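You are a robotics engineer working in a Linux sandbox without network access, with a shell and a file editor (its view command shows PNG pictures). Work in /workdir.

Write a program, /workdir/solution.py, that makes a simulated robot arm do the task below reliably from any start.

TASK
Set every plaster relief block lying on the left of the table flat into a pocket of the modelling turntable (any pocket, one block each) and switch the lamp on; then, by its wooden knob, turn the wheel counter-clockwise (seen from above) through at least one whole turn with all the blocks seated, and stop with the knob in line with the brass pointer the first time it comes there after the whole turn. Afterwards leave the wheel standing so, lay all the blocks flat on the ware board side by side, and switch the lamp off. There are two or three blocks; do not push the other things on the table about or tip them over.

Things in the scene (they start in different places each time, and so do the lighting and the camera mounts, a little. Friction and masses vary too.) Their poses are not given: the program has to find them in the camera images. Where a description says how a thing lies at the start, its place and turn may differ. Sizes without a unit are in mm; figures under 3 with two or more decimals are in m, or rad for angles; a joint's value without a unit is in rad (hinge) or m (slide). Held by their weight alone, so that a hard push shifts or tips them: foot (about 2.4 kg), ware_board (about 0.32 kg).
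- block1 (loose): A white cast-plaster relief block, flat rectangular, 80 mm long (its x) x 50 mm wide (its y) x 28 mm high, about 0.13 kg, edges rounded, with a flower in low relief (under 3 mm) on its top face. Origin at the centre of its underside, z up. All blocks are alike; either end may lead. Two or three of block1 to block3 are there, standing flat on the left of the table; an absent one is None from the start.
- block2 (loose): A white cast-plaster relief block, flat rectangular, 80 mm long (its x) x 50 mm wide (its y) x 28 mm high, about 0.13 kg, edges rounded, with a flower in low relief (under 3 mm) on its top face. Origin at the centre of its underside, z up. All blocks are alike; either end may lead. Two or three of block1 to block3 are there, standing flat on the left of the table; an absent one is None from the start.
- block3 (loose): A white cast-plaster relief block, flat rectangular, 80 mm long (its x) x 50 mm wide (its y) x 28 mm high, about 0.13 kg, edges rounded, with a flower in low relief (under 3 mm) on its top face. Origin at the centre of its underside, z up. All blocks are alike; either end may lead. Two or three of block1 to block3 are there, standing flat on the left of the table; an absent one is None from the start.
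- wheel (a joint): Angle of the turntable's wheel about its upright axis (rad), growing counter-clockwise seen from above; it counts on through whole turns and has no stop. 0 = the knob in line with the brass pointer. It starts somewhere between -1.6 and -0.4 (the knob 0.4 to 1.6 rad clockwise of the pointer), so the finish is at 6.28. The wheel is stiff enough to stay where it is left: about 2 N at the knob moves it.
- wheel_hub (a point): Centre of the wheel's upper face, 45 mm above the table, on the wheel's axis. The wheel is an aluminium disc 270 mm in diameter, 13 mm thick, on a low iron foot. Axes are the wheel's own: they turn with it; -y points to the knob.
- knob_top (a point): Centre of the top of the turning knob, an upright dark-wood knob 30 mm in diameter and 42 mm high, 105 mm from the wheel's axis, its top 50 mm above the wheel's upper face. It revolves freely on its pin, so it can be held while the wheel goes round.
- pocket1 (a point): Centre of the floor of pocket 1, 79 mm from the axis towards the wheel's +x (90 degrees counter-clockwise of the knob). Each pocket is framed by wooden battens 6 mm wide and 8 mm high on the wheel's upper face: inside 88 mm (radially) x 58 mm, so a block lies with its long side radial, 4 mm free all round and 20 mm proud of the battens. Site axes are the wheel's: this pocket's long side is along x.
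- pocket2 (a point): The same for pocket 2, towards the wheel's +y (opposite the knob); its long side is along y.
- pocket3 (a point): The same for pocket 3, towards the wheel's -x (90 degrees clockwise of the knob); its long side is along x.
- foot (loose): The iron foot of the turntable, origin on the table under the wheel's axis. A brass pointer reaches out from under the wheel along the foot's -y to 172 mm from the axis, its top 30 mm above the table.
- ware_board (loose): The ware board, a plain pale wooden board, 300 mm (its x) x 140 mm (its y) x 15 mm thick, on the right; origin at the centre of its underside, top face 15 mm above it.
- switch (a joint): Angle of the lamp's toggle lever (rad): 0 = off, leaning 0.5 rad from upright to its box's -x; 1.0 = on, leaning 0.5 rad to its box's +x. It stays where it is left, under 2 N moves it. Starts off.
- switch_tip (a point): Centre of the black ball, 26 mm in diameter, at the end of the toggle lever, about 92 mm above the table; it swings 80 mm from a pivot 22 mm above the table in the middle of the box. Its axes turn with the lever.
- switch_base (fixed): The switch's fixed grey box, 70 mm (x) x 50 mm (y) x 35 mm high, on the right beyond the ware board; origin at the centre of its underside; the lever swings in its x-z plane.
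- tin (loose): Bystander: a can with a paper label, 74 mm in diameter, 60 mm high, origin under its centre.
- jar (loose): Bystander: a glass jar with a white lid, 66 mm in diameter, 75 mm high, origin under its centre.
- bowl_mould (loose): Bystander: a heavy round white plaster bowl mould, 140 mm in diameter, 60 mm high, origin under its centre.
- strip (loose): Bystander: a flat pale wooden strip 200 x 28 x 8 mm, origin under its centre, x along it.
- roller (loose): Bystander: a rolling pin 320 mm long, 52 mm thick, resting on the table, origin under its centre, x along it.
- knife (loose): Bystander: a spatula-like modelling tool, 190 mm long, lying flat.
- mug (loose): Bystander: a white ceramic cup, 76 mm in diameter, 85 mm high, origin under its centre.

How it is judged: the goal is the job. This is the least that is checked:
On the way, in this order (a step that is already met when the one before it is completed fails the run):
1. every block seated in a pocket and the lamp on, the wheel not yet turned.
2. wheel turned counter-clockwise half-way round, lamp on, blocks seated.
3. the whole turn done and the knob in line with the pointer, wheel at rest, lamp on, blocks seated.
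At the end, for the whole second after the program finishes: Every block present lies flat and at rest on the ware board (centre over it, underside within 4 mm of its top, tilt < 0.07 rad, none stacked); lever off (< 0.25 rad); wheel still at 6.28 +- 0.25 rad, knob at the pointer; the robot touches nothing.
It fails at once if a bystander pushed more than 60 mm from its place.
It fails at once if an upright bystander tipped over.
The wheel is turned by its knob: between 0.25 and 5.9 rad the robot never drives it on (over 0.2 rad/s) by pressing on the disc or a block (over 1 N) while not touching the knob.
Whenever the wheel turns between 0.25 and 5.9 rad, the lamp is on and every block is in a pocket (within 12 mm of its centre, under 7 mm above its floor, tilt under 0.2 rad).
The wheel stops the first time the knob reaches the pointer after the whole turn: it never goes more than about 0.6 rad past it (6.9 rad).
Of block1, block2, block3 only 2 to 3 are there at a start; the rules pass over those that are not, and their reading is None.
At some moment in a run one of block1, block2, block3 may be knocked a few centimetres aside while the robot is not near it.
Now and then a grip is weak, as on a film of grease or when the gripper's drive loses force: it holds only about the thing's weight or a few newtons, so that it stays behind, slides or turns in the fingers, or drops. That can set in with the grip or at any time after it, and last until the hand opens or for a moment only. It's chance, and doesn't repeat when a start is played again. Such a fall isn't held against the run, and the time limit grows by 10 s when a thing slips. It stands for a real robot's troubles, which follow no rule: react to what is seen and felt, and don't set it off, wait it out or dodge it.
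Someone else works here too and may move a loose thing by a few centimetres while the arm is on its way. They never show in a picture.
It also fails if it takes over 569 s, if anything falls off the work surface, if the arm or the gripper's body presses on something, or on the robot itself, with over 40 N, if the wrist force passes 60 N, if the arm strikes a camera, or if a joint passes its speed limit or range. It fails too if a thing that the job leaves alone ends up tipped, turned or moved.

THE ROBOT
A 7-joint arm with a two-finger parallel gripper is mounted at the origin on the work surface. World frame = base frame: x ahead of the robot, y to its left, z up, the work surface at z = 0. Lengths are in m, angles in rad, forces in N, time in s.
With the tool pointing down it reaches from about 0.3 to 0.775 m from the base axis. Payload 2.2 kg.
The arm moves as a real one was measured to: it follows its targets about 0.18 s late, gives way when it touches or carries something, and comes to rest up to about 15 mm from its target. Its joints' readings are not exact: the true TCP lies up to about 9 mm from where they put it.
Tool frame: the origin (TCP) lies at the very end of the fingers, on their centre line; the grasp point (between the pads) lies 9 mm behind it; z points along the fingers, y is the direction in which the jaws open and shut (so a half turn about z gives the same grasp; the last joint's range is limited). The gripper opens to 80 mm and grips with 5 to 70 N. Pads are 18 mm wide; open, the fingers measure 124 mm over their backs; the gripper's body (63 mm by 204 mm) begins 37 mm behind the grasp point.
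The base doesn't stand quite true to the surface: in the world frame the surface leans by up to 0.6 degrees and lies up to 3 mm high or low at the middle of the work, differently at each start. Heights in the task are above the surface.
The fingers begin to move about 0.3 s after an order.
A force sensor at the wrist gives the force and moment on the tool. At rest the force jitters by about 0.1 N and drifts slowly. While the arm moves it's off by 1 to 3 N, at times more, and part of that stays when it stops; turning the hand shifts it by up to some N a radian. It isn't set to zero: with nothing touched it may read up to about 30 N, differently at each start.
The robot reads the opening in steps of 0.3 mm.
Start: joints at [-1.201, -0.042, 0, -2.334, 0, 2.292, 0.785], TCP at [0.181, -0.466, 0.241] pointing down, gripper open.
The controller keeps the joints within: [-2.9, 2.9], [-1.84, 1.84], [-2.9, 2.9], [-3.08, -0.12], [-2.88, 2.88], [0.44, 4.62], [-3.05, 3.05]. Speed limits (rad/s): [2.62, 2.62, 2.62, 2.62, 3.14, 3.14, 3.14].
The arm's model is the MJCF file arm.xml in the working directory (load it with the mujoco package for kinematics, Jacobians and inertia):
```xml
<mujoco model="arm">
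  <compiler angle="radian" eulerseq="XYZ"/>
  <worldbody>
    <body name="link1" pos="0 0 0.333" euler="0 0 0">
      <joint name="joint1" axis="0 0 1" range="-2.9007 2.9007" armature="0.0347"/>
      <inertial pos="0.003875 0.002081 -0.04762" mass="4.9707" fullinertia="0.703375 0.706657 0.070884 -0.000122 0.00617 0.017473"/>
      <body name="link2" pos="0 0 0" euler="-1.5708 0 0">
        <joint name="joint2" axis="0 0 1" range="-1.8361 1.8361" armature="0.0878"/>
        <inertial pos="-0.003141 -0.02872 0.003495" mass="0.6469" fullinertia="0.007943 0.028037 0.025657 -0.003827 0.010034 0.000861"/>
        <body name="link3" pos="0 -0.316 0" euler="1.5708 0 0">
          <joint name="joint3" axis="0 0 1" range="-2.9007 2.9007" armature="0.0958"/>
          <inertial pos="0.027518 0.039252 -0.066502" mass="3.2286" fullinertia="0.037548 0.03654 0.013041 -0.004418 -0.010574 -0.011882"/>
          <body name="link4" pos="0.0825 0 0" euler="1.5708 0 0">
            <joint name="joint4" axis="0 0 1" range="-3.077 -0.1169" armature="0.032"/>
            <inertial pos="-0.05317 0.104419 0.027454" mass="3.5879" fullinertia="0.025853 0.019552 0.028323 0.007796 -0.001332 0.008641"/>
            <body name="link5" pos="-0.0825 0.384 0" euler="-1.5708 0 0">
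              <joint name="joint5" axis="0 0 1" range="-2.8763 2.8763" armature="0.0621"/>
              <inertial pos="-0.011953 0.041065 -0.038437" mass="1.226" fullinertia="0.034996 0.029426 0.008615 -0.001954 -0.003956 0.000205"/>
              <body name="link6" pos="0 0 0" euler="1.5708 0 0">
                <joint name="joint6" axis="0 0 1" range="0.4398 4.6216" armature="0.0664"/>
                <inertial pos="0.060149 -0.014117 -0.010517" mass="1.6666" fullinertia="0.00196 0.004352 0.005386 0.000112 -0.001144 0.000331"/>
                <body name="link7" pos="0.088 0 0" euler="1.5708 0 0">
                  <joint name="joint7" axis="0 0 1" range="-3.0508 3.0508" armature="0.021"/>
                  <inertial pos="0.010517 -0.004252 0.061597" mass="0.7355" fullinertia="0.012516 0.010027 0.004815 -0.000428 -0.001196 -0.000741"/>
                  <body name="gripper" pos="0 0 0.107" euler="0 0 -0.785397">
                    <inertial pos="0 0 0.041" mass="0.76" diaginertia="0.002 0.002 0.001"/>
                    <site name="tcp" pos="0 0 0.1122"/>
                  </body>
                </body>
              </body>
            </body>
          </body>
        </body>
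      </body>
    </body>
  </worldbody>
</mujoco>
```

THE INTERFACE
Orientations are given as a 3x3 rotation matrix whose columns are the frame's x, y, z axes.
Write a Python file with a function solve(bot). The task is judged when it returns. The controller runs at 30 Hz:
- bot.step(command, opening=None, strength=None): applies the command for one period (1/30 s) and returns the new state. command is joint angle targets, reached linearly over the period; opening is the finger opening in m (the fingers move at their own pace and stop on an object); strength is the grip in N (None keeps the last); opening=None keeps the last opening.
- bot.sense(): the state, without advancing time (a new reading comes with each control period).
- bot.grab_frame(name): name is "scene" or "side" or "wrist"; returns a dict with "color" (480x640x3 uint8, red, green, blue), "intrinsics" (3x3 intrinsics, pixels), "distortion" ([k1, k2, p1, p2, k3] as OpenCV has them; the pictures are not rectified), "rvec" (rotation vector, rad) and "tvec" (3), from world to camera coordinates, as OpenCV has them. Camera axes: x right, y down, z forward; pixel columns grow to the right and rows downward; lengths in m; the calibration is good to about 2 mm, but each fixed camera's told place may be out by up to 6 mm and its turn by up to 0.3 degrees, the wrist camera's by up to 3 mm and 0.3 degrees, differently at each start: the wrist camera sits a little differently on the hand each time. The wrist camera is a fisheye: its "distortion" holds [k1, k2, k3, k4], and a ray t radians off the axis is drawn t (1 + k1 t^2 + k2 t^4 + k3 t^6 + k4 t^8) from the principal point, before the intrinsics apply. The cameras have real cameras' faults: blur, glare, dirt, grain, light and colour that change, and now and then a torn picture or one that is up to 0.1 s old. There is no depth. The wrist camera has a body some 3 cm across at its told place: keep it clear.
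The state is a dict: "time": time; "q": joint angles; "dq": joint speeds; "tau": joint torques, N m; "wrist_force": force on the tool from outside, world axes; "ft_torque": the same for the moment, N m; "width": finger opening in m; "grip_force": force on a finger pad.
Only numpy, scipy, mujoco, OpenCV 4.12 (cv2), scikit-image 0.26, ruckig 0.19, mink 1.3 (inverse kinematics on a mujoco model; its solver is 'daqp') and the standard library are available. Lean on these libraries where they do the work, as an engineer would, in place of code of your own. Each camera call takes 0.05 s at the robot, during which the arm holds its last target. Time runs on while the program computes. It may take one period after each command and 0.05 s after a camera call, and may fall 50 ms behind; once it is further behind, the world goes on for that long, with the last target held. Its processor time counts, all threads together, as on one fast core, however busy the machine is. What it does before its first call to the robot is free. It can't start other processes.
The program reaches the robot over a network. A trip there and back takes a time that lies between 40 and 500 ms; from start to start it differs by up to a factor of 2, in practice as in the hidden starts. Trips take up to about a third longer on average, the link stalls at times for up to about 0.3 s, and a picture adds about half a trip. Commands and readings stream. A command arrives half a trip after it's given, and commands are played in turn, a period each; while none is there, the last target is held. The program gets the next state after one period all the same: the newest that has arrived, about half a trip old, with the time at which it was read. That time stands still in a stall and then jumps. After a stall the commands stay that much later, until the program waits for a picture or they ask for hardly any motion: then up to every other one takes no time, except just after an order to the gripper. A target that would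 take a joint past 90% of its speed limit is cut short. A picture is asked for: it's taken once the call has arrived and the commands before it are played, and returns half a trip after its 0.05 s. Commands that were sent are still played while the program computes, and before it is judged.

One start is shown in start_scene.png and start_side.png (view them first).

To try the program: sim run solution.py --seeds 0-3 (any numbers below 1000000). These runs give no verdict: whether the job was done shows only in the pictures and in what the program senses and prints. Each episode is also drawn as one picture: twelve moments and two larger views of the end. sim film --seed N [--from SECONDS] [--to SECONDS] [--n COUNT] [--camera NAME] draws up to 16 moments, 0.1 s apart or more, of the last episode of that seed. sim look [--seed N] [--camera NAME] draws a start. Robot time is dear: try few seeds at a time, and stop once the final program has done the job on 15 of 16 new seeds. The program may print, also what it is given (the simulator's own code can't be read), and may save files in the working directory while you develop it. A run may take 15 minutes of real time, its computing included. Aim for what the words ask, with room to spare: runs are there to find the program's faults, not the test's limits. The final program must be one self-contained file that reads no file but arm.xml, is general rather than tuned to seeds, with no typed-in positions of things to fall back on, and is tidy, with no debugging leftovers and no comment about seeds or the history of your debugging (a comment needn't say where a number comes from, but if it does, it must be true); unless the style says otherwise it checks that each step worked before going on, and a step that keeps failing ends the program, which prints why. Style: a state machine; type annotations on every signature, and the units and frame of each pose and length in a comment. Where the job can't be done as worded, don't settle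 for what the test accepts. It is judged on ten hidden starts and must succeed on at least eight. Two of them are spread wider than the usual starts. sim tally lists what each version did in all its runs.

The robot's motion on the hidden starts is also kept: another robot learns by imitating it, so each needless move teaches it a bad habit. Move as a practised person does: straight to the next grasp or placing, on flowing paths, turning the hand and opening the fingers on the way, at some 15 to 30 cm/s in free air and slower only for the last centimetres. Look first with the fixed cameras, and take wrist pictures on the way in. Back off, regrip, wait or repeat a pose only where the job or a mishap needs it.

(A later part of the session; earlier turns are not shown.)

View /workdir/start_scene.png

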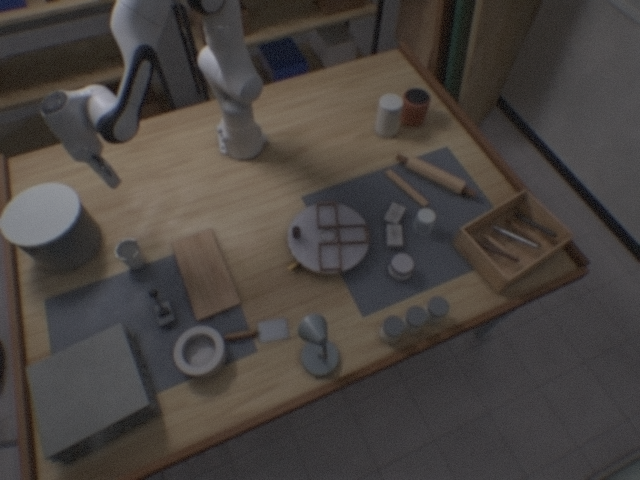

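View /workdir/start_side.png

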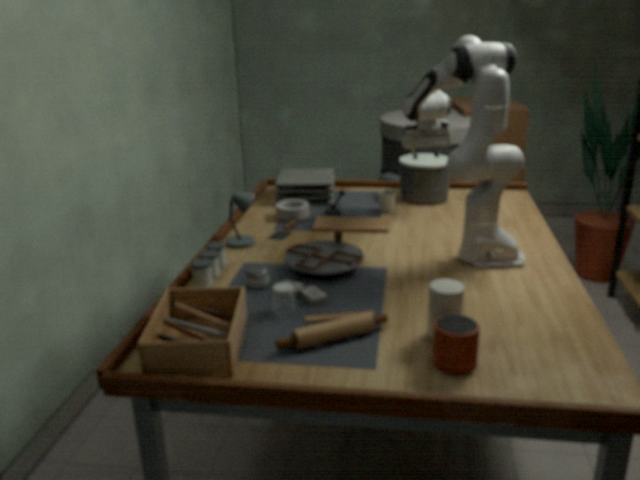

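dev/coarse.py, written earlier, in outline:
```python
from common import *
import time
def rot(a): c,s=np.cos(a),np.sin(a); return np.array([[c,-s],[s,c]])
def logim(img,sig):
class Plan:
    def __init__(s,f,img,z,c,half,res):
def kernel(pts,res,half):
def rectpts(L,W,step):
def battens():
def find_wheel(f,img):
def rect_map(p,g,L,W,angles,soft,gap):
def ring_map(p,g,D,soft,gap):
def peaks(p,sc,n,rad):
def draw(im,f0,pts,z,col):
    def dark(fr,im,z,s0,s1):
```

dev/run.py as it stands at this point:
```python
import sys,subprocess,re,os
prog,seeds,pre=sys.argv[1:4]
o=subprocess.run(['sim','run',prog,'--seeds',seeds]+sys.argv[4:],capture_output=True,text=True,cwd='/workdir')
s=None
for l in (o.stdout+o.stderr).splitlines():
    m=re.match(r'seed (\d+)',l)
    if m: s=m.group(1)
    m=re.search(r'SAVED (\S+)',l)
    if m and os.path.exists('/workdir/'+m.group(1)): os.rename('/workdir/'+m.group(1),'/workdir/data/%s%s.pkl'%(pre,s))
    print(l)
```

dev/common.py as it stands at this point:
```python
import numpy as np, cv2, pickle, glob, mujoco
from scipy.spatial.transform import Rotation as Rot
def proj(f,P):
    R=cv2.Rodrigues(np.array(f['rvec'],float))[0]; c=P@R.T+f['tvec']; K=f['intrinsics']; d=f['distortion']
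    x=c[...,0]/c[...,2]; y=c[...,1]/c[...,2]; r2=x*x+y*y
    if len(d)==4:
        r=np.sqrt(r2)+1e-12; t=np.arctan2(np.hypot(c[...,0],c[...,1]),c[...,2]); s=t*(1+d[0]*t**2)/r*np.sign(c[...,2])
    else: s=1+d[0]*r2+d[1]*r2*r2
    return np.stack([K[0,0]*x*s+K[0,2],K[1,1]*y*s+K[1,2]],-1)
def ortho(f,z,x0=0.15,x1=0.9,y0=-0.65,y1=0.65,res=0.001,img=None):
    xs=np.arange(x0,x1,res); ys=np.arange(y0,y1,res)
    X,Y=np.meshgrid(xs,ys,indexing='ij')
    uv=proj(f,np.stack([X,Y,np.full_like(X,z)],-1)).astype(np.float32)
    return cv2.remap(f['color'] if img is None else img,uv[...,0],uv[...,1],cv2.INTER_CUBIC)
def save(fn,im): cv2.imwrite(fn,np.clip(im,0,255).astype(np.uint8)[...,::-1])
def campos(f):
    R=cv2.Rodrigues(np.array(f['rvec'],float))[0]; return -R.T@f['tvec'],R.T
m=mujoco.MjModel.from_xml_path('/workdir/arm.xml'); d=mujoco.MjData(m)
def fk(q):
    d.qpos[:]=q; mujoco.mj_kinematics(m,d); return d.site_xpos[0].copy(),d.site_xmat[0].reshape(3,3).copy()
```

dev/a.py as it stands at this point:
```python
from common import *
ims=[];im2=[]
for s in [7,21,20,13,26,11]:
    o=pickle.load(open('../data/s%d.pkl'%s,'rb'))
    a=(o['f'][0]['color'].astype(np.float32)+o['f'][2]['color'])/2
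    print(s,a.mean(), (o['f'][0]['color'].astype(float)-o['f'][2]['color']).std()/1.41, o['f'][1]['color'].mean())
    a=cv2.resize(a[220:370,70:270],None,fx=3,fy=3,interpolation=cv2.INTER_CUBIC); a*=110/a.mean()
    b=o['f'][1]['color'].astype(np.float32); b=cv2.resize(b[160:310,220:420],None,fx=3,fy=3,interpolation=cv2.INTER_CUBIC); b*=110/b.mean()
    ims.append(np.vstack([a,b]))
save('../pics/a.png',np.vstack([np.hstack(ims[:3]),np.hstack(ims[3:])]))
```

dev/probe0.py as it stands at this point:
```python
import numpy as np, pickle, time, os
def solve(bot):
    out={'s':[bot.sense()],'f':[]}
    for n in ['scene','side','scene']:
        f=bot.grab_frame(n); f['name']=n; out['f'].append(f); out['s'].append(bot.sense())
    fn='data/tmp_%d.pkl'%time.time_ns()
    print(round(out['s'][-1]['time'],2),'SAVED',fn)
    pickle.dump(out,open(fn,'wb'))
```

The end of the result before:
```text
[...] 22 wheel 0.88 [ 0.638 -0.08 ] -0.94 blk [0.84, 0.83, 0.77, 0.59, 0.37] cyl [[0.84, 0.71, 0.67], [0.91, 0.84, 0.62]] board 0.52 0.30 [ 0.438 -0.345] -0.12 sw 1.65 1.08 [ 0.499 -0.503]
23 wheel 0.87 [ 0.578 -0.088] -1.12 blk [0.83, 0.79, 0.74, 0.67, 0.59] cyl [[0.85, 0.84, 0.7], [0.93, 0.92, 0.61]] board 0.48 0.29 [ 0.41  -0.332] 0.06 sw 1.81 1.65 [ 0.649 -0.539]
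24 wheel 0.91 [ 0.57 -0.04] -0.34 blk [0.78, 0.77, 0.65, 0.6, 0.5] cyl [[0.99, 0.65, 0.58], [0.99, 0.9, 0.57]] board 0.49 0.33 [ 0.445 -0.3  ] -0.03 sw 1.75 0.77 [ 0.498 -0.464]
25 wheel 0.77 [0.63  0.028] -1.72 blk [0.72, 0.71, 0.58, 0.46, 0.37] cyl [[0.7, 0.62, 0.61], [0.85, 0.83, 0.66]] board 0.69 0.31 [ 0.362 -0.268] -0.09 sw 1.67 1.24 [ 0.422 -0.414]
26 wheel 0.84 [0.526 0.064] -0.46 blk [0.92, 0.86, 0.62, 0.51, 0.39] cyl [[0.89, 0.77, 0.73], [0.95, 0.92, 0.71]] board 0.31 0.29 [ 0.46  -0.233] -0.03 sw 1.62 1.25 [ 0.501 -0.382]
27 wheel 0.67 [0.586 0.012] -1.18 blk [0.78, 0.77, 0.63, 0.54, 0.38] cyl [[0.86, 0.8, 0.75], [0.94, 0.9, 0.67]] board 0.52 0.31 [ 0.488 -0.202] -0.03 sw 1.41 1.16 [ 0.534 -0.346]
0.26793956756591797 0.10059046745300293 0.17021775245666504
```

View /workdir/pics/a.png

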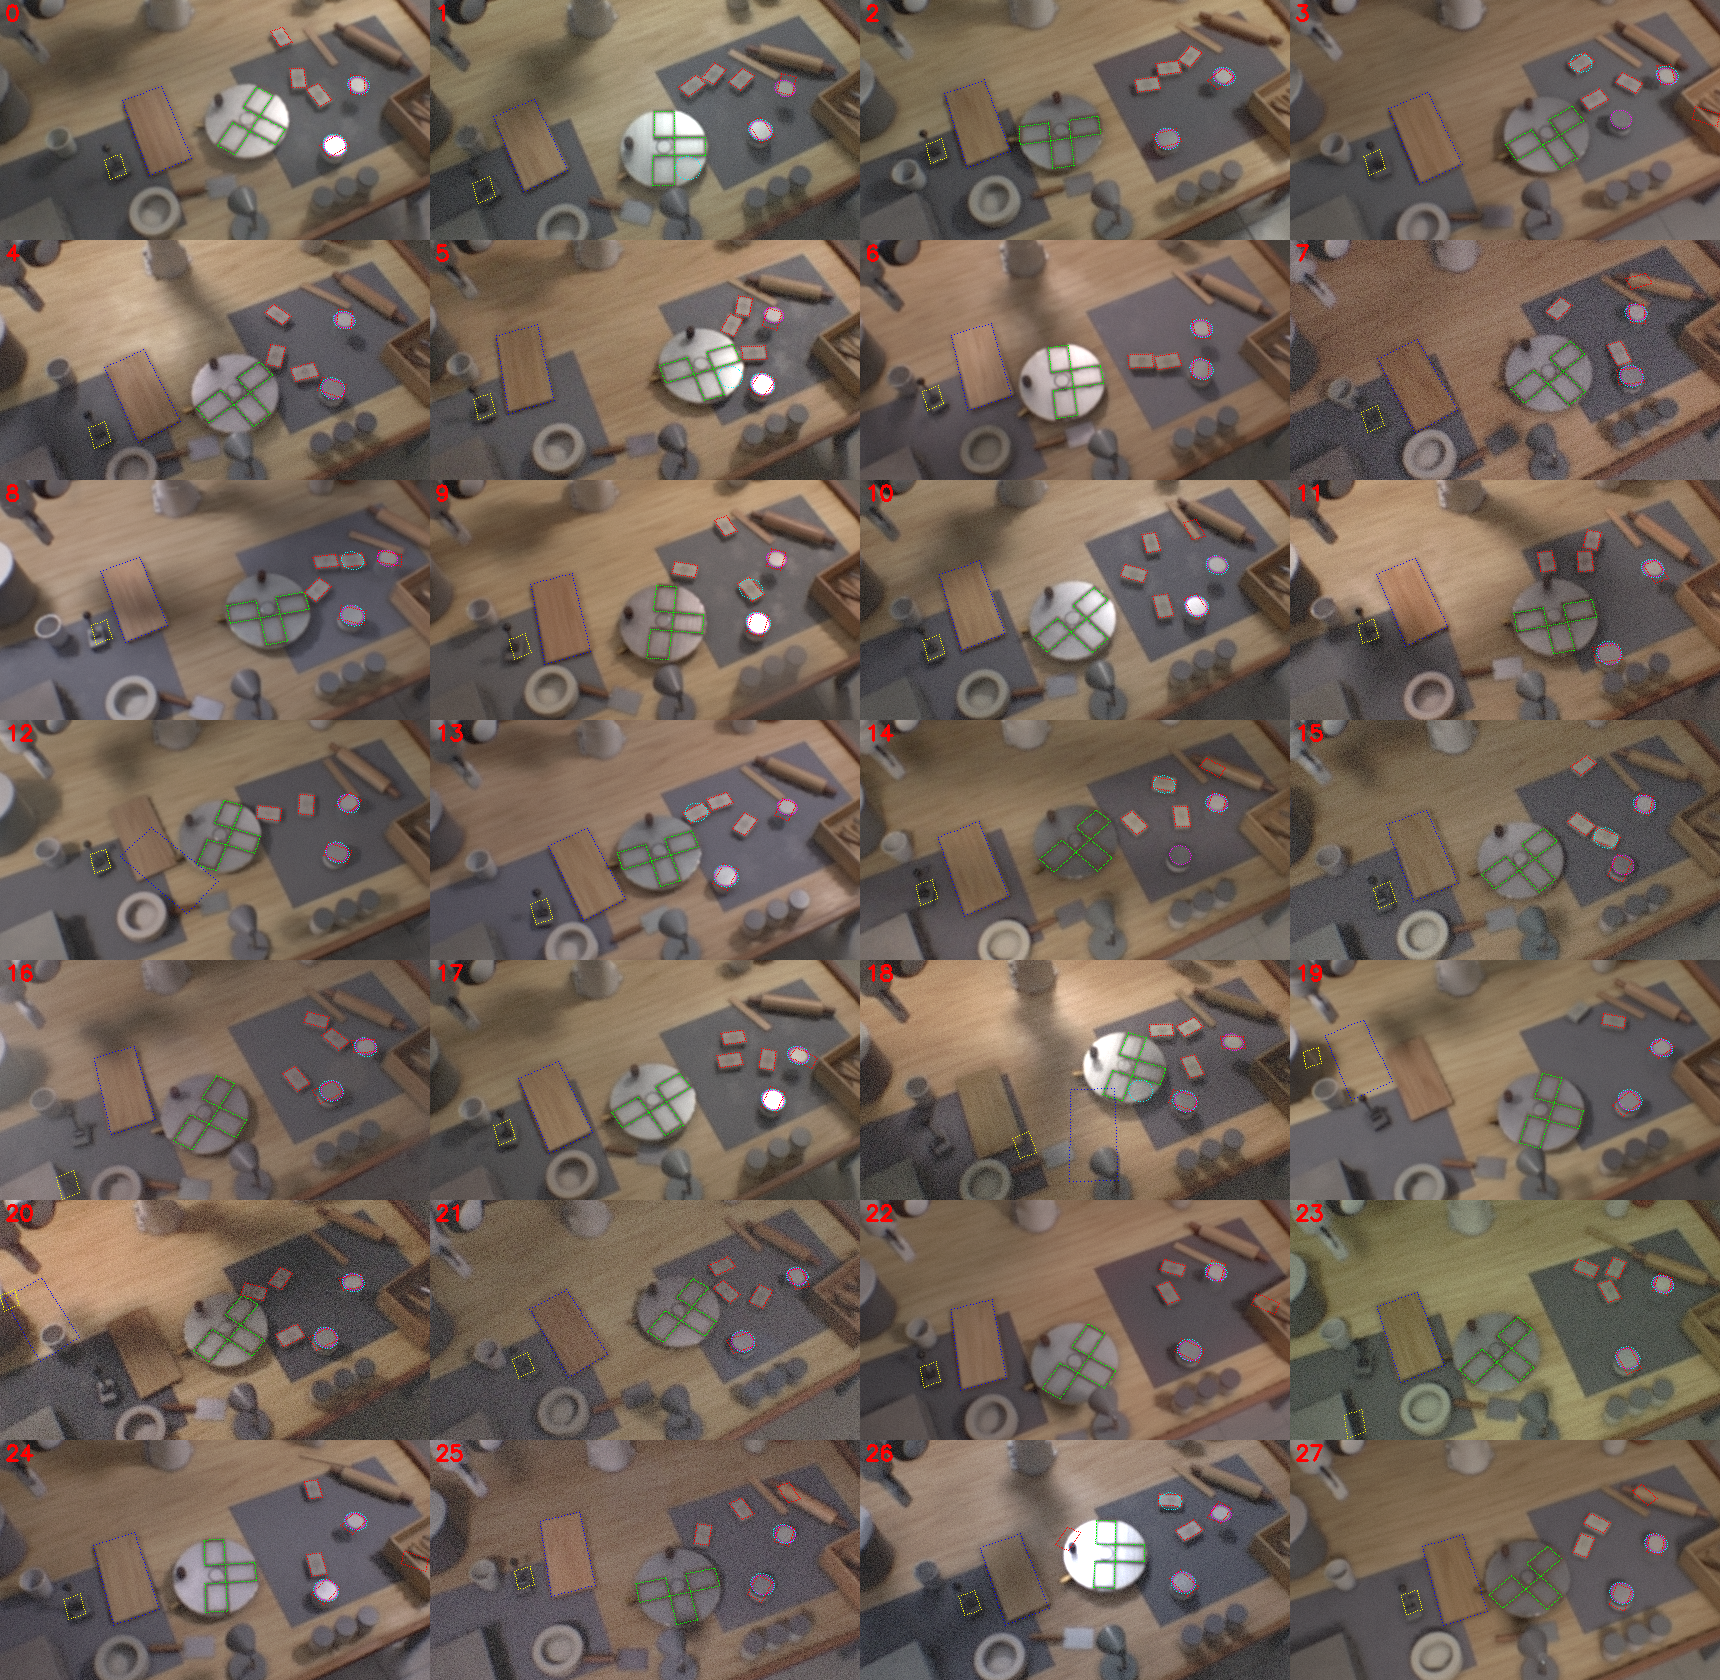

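```bash
cd /workdir/dev; cat > probe1.py <<'E'
import sys; sys.path.insert(0,'/workdir/dev')
from coarse import *
import mink, ruckig
DT=1/30
def down(yaw): c,s=np.cos(yaw),np.sin(yaw); return np.array([[c,s,0],[s,-c,0],[0,0,-1.]])
def solve(bot):
    cfg=mink.Configuration(m); task=mink.FrameTask('tcp','site',1.0,0.3); post=mink.PostureTask(m,np.array([0,0,1e-2,0,0,0,0])); post.set_target(np.zeros(7))
    s=bot.sense(); cfg.update(s['q']); L={'log':[],'f':[]}
    p0,R0=fk(s['q']); cur=np.r_[p0,np.arctan2(R0[1,0],R0[0,0])]
    def step(x,op=None,st=None):
        task.set_target(mink.SE3.from_rotation_and_translation(mink.SO3.from_matrix(down(x[3])),x[:3]))
        for _ in range(2): cfg.integrate_inplace(mink.solve_ik(cfg,[task,post],1.0,'daqp',damping=1e-6),1.0)
        s=bot.step(cfg.q.copy(),op,st); L['log'].append((cfg.q.copy(),x.copy(),s)); return s
    def go(x,v=0.25,wait=0,op=None):
        nonlocal cur
        x=np.array(x,float); T=max(1.875*np.linalg.norm((x-cur)[:3])/v/1.3,1.875*abs(x[3]-cur[3])/1.5,0.7); n=int(T/DT)
        for i in range(1,n+1):
            u=i/n; step(cur+(x-cur)*(10*u**3-15*u**4+6*u**5),op)
        cur=x
        for i in range(int(wait/DT)): step(cur)
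    def pic(tag,n='wrist'):
        f=bot.grab_frame(n); f['tag']=tag; f['k']=len(L['log']); f['s']=bot.sense(); L['f'].append(f); return f
    f=pic('scene','scene'); img=logim(f['color'],1.0); w=find_wheel(f,img)
    P={0:((0.524,-0.36),(0.435,-0.205)),1:((0.591,-0.394),(0.508,-0.233)),2:((0.507,-0.462),(0.442,-0.31)),3:((0.501,-0.382),(0.46,-0.233))}
    W=np.array([[0.546,0.072],[0.55,0.004],[0.61,0.072],[0.526,0.064]]); k=np.linalg.norm(W-w[1],axis=1).argmin(); sw,bd=P[k]
    p=Plan(f,img,0.028,(0.45,0.28),(0.12,0.2),0.0025)
    sc,arg=rect_map(p,p.im@np.array([0.0,0.3,0.7],np.float32),0.08,0.05,np.arange(0,np.pi,np.pi/24),0.2,2)
    sc[np.linalg.norm(p.xy-w[1],axis=-1)<0.15]=-1
    v,i=peaks(p,sc,1,0.04)[0]; b=p.xy[i]; ba=(arg[i]+np.pi/2-0.6)%np.pi-np.pi/2+0.6; print(k,v,b,ba)
    go([sw[0]-0.04,sw[1],0.17,0],wait=0.3); pic('switch'); pic('switch2')
    go([*bd,0.14,-np.pi/2],wait=0.3); pic('board')
    go([*w[1],0.17,0],wait=0.3); pic('wheel')
    go([*b,0.11,ba],wait=0.0); pic('block'); pic('block2')
    go([*b,0.05,ba],v=0.1,wait=1.0); pic('low')
    go([*b,0.014,ba],v=0.1,wait=1.0); pic('at')
    step(cur,0.0,25); go(cur,wait=0.6)
    go([*b,0.13,ba],wait=0.3); pic('held')
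    a=w[2]+np.pi; c=w[1]+0.079*np.array([np.cos(a),np.sin(a)]); a=(a+np.pi/2-0.6)%np.pi-np.pi/2+0.6
    go([*c,0.13,a]); go([*c,0.09,a],wait=0.3); pic('pocket')
    go([*c,0.13,a]); go([*b,0.13,ba]); go([*b,0.02,ba],wait=0.5)
    for i in range(200):
        cur[2]-=0.005*DT; s=step(cur)
        if i==10: f0=s['wrist_force'][2]
        if i>10 and s['wrist_force'][2]-f0>10: break
    go(cur,wait=0.3); step(cur,0.08); go(cur,wait=0.3); go([*b,0.1,ba],op=0.0,wait=1); pic('shut')
    fn='data/tmp_%d.pkl'%time.time_ns(); print('SAVED',fn); pickle.dump(L,open(fn,'wb'))
E
sed -i 's/go(\[\*b,0.1,ba\],op=0.0,wait=1)/go([*b,0.1,ba]); go(cur,op=0.0,wait=0.7)/' probe1.py
cd ..; python dev/run.py dev/probe1.py 13 m;python dev/run.py dev/probe1.py 7 m
```

```text
seed 13: ran (36.64 s, 0.18 s of it while the program computed)
  peaks (forces smoothed over 0.04 s; joint_speed as a share of its limit): {'wrist_N': 28.16, 'joint_speed': 0.53}; upsets: ['block1 was moved 32 mm at 9.0 s']
  printed:
    1 0.8352112174034119 [0.4575 0.185 ] 1.7016962
    SAVED data/tmp_1799218058270926060.pkl
seed 13 drawn, picture: /workdir/pics/film_29_13.png
1 run
seed 7: ran (40.88 s, 0.23 s of it while the program computed)
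  peaks (forces smoothed over 0.04 s; joint_speed as a share of its limit): {'wrist_N': 28.2, 'joint_speed': 0.53}
  printed:
    2 0.8538393974304199 [0.4    0.2225] 1.9634955
    SAVED data/tmp_1799218099949270255.pkl
seed 7 drawn, picture: /workdir/pics/film_30_7.png
1 run
```

```bash
cd /workdir/dev; cat > a.py <<'E'
from common import *
import sys
for s in (13,7):
    L=pickle.load(open('../data/m%d.pkl'%s,'rb'))
    ims=[]
    for f in L['f'][1:]:
        im=f['color'].copy(); cv2.putText(im,f['tag'],(5,20),0,0.7,(255,0,0),2); ims.append(im)
    ims.append(ims[0]*0)
    save('../pics/a%d.png'%s,np.vstack([np.hstack(ims[i:i+3]) for i in range(0,12,3)]))
E
python a.py; python -c "import matplotlib; print(matplotlib.__version__)"
```

View /workdir/pics/a13.png

View /workdir/pics/a7.png

View /workdir/pics/film_30_7.png

```text
Traceback (most recent call last):
  File "<string>", line 1, in <module>
    import matplotlib; print(matplotlib.__version__)
    ^^^^^^^^^^^^^^^^^
ModuleNotFoundError: No module named 'matplotlib'
```

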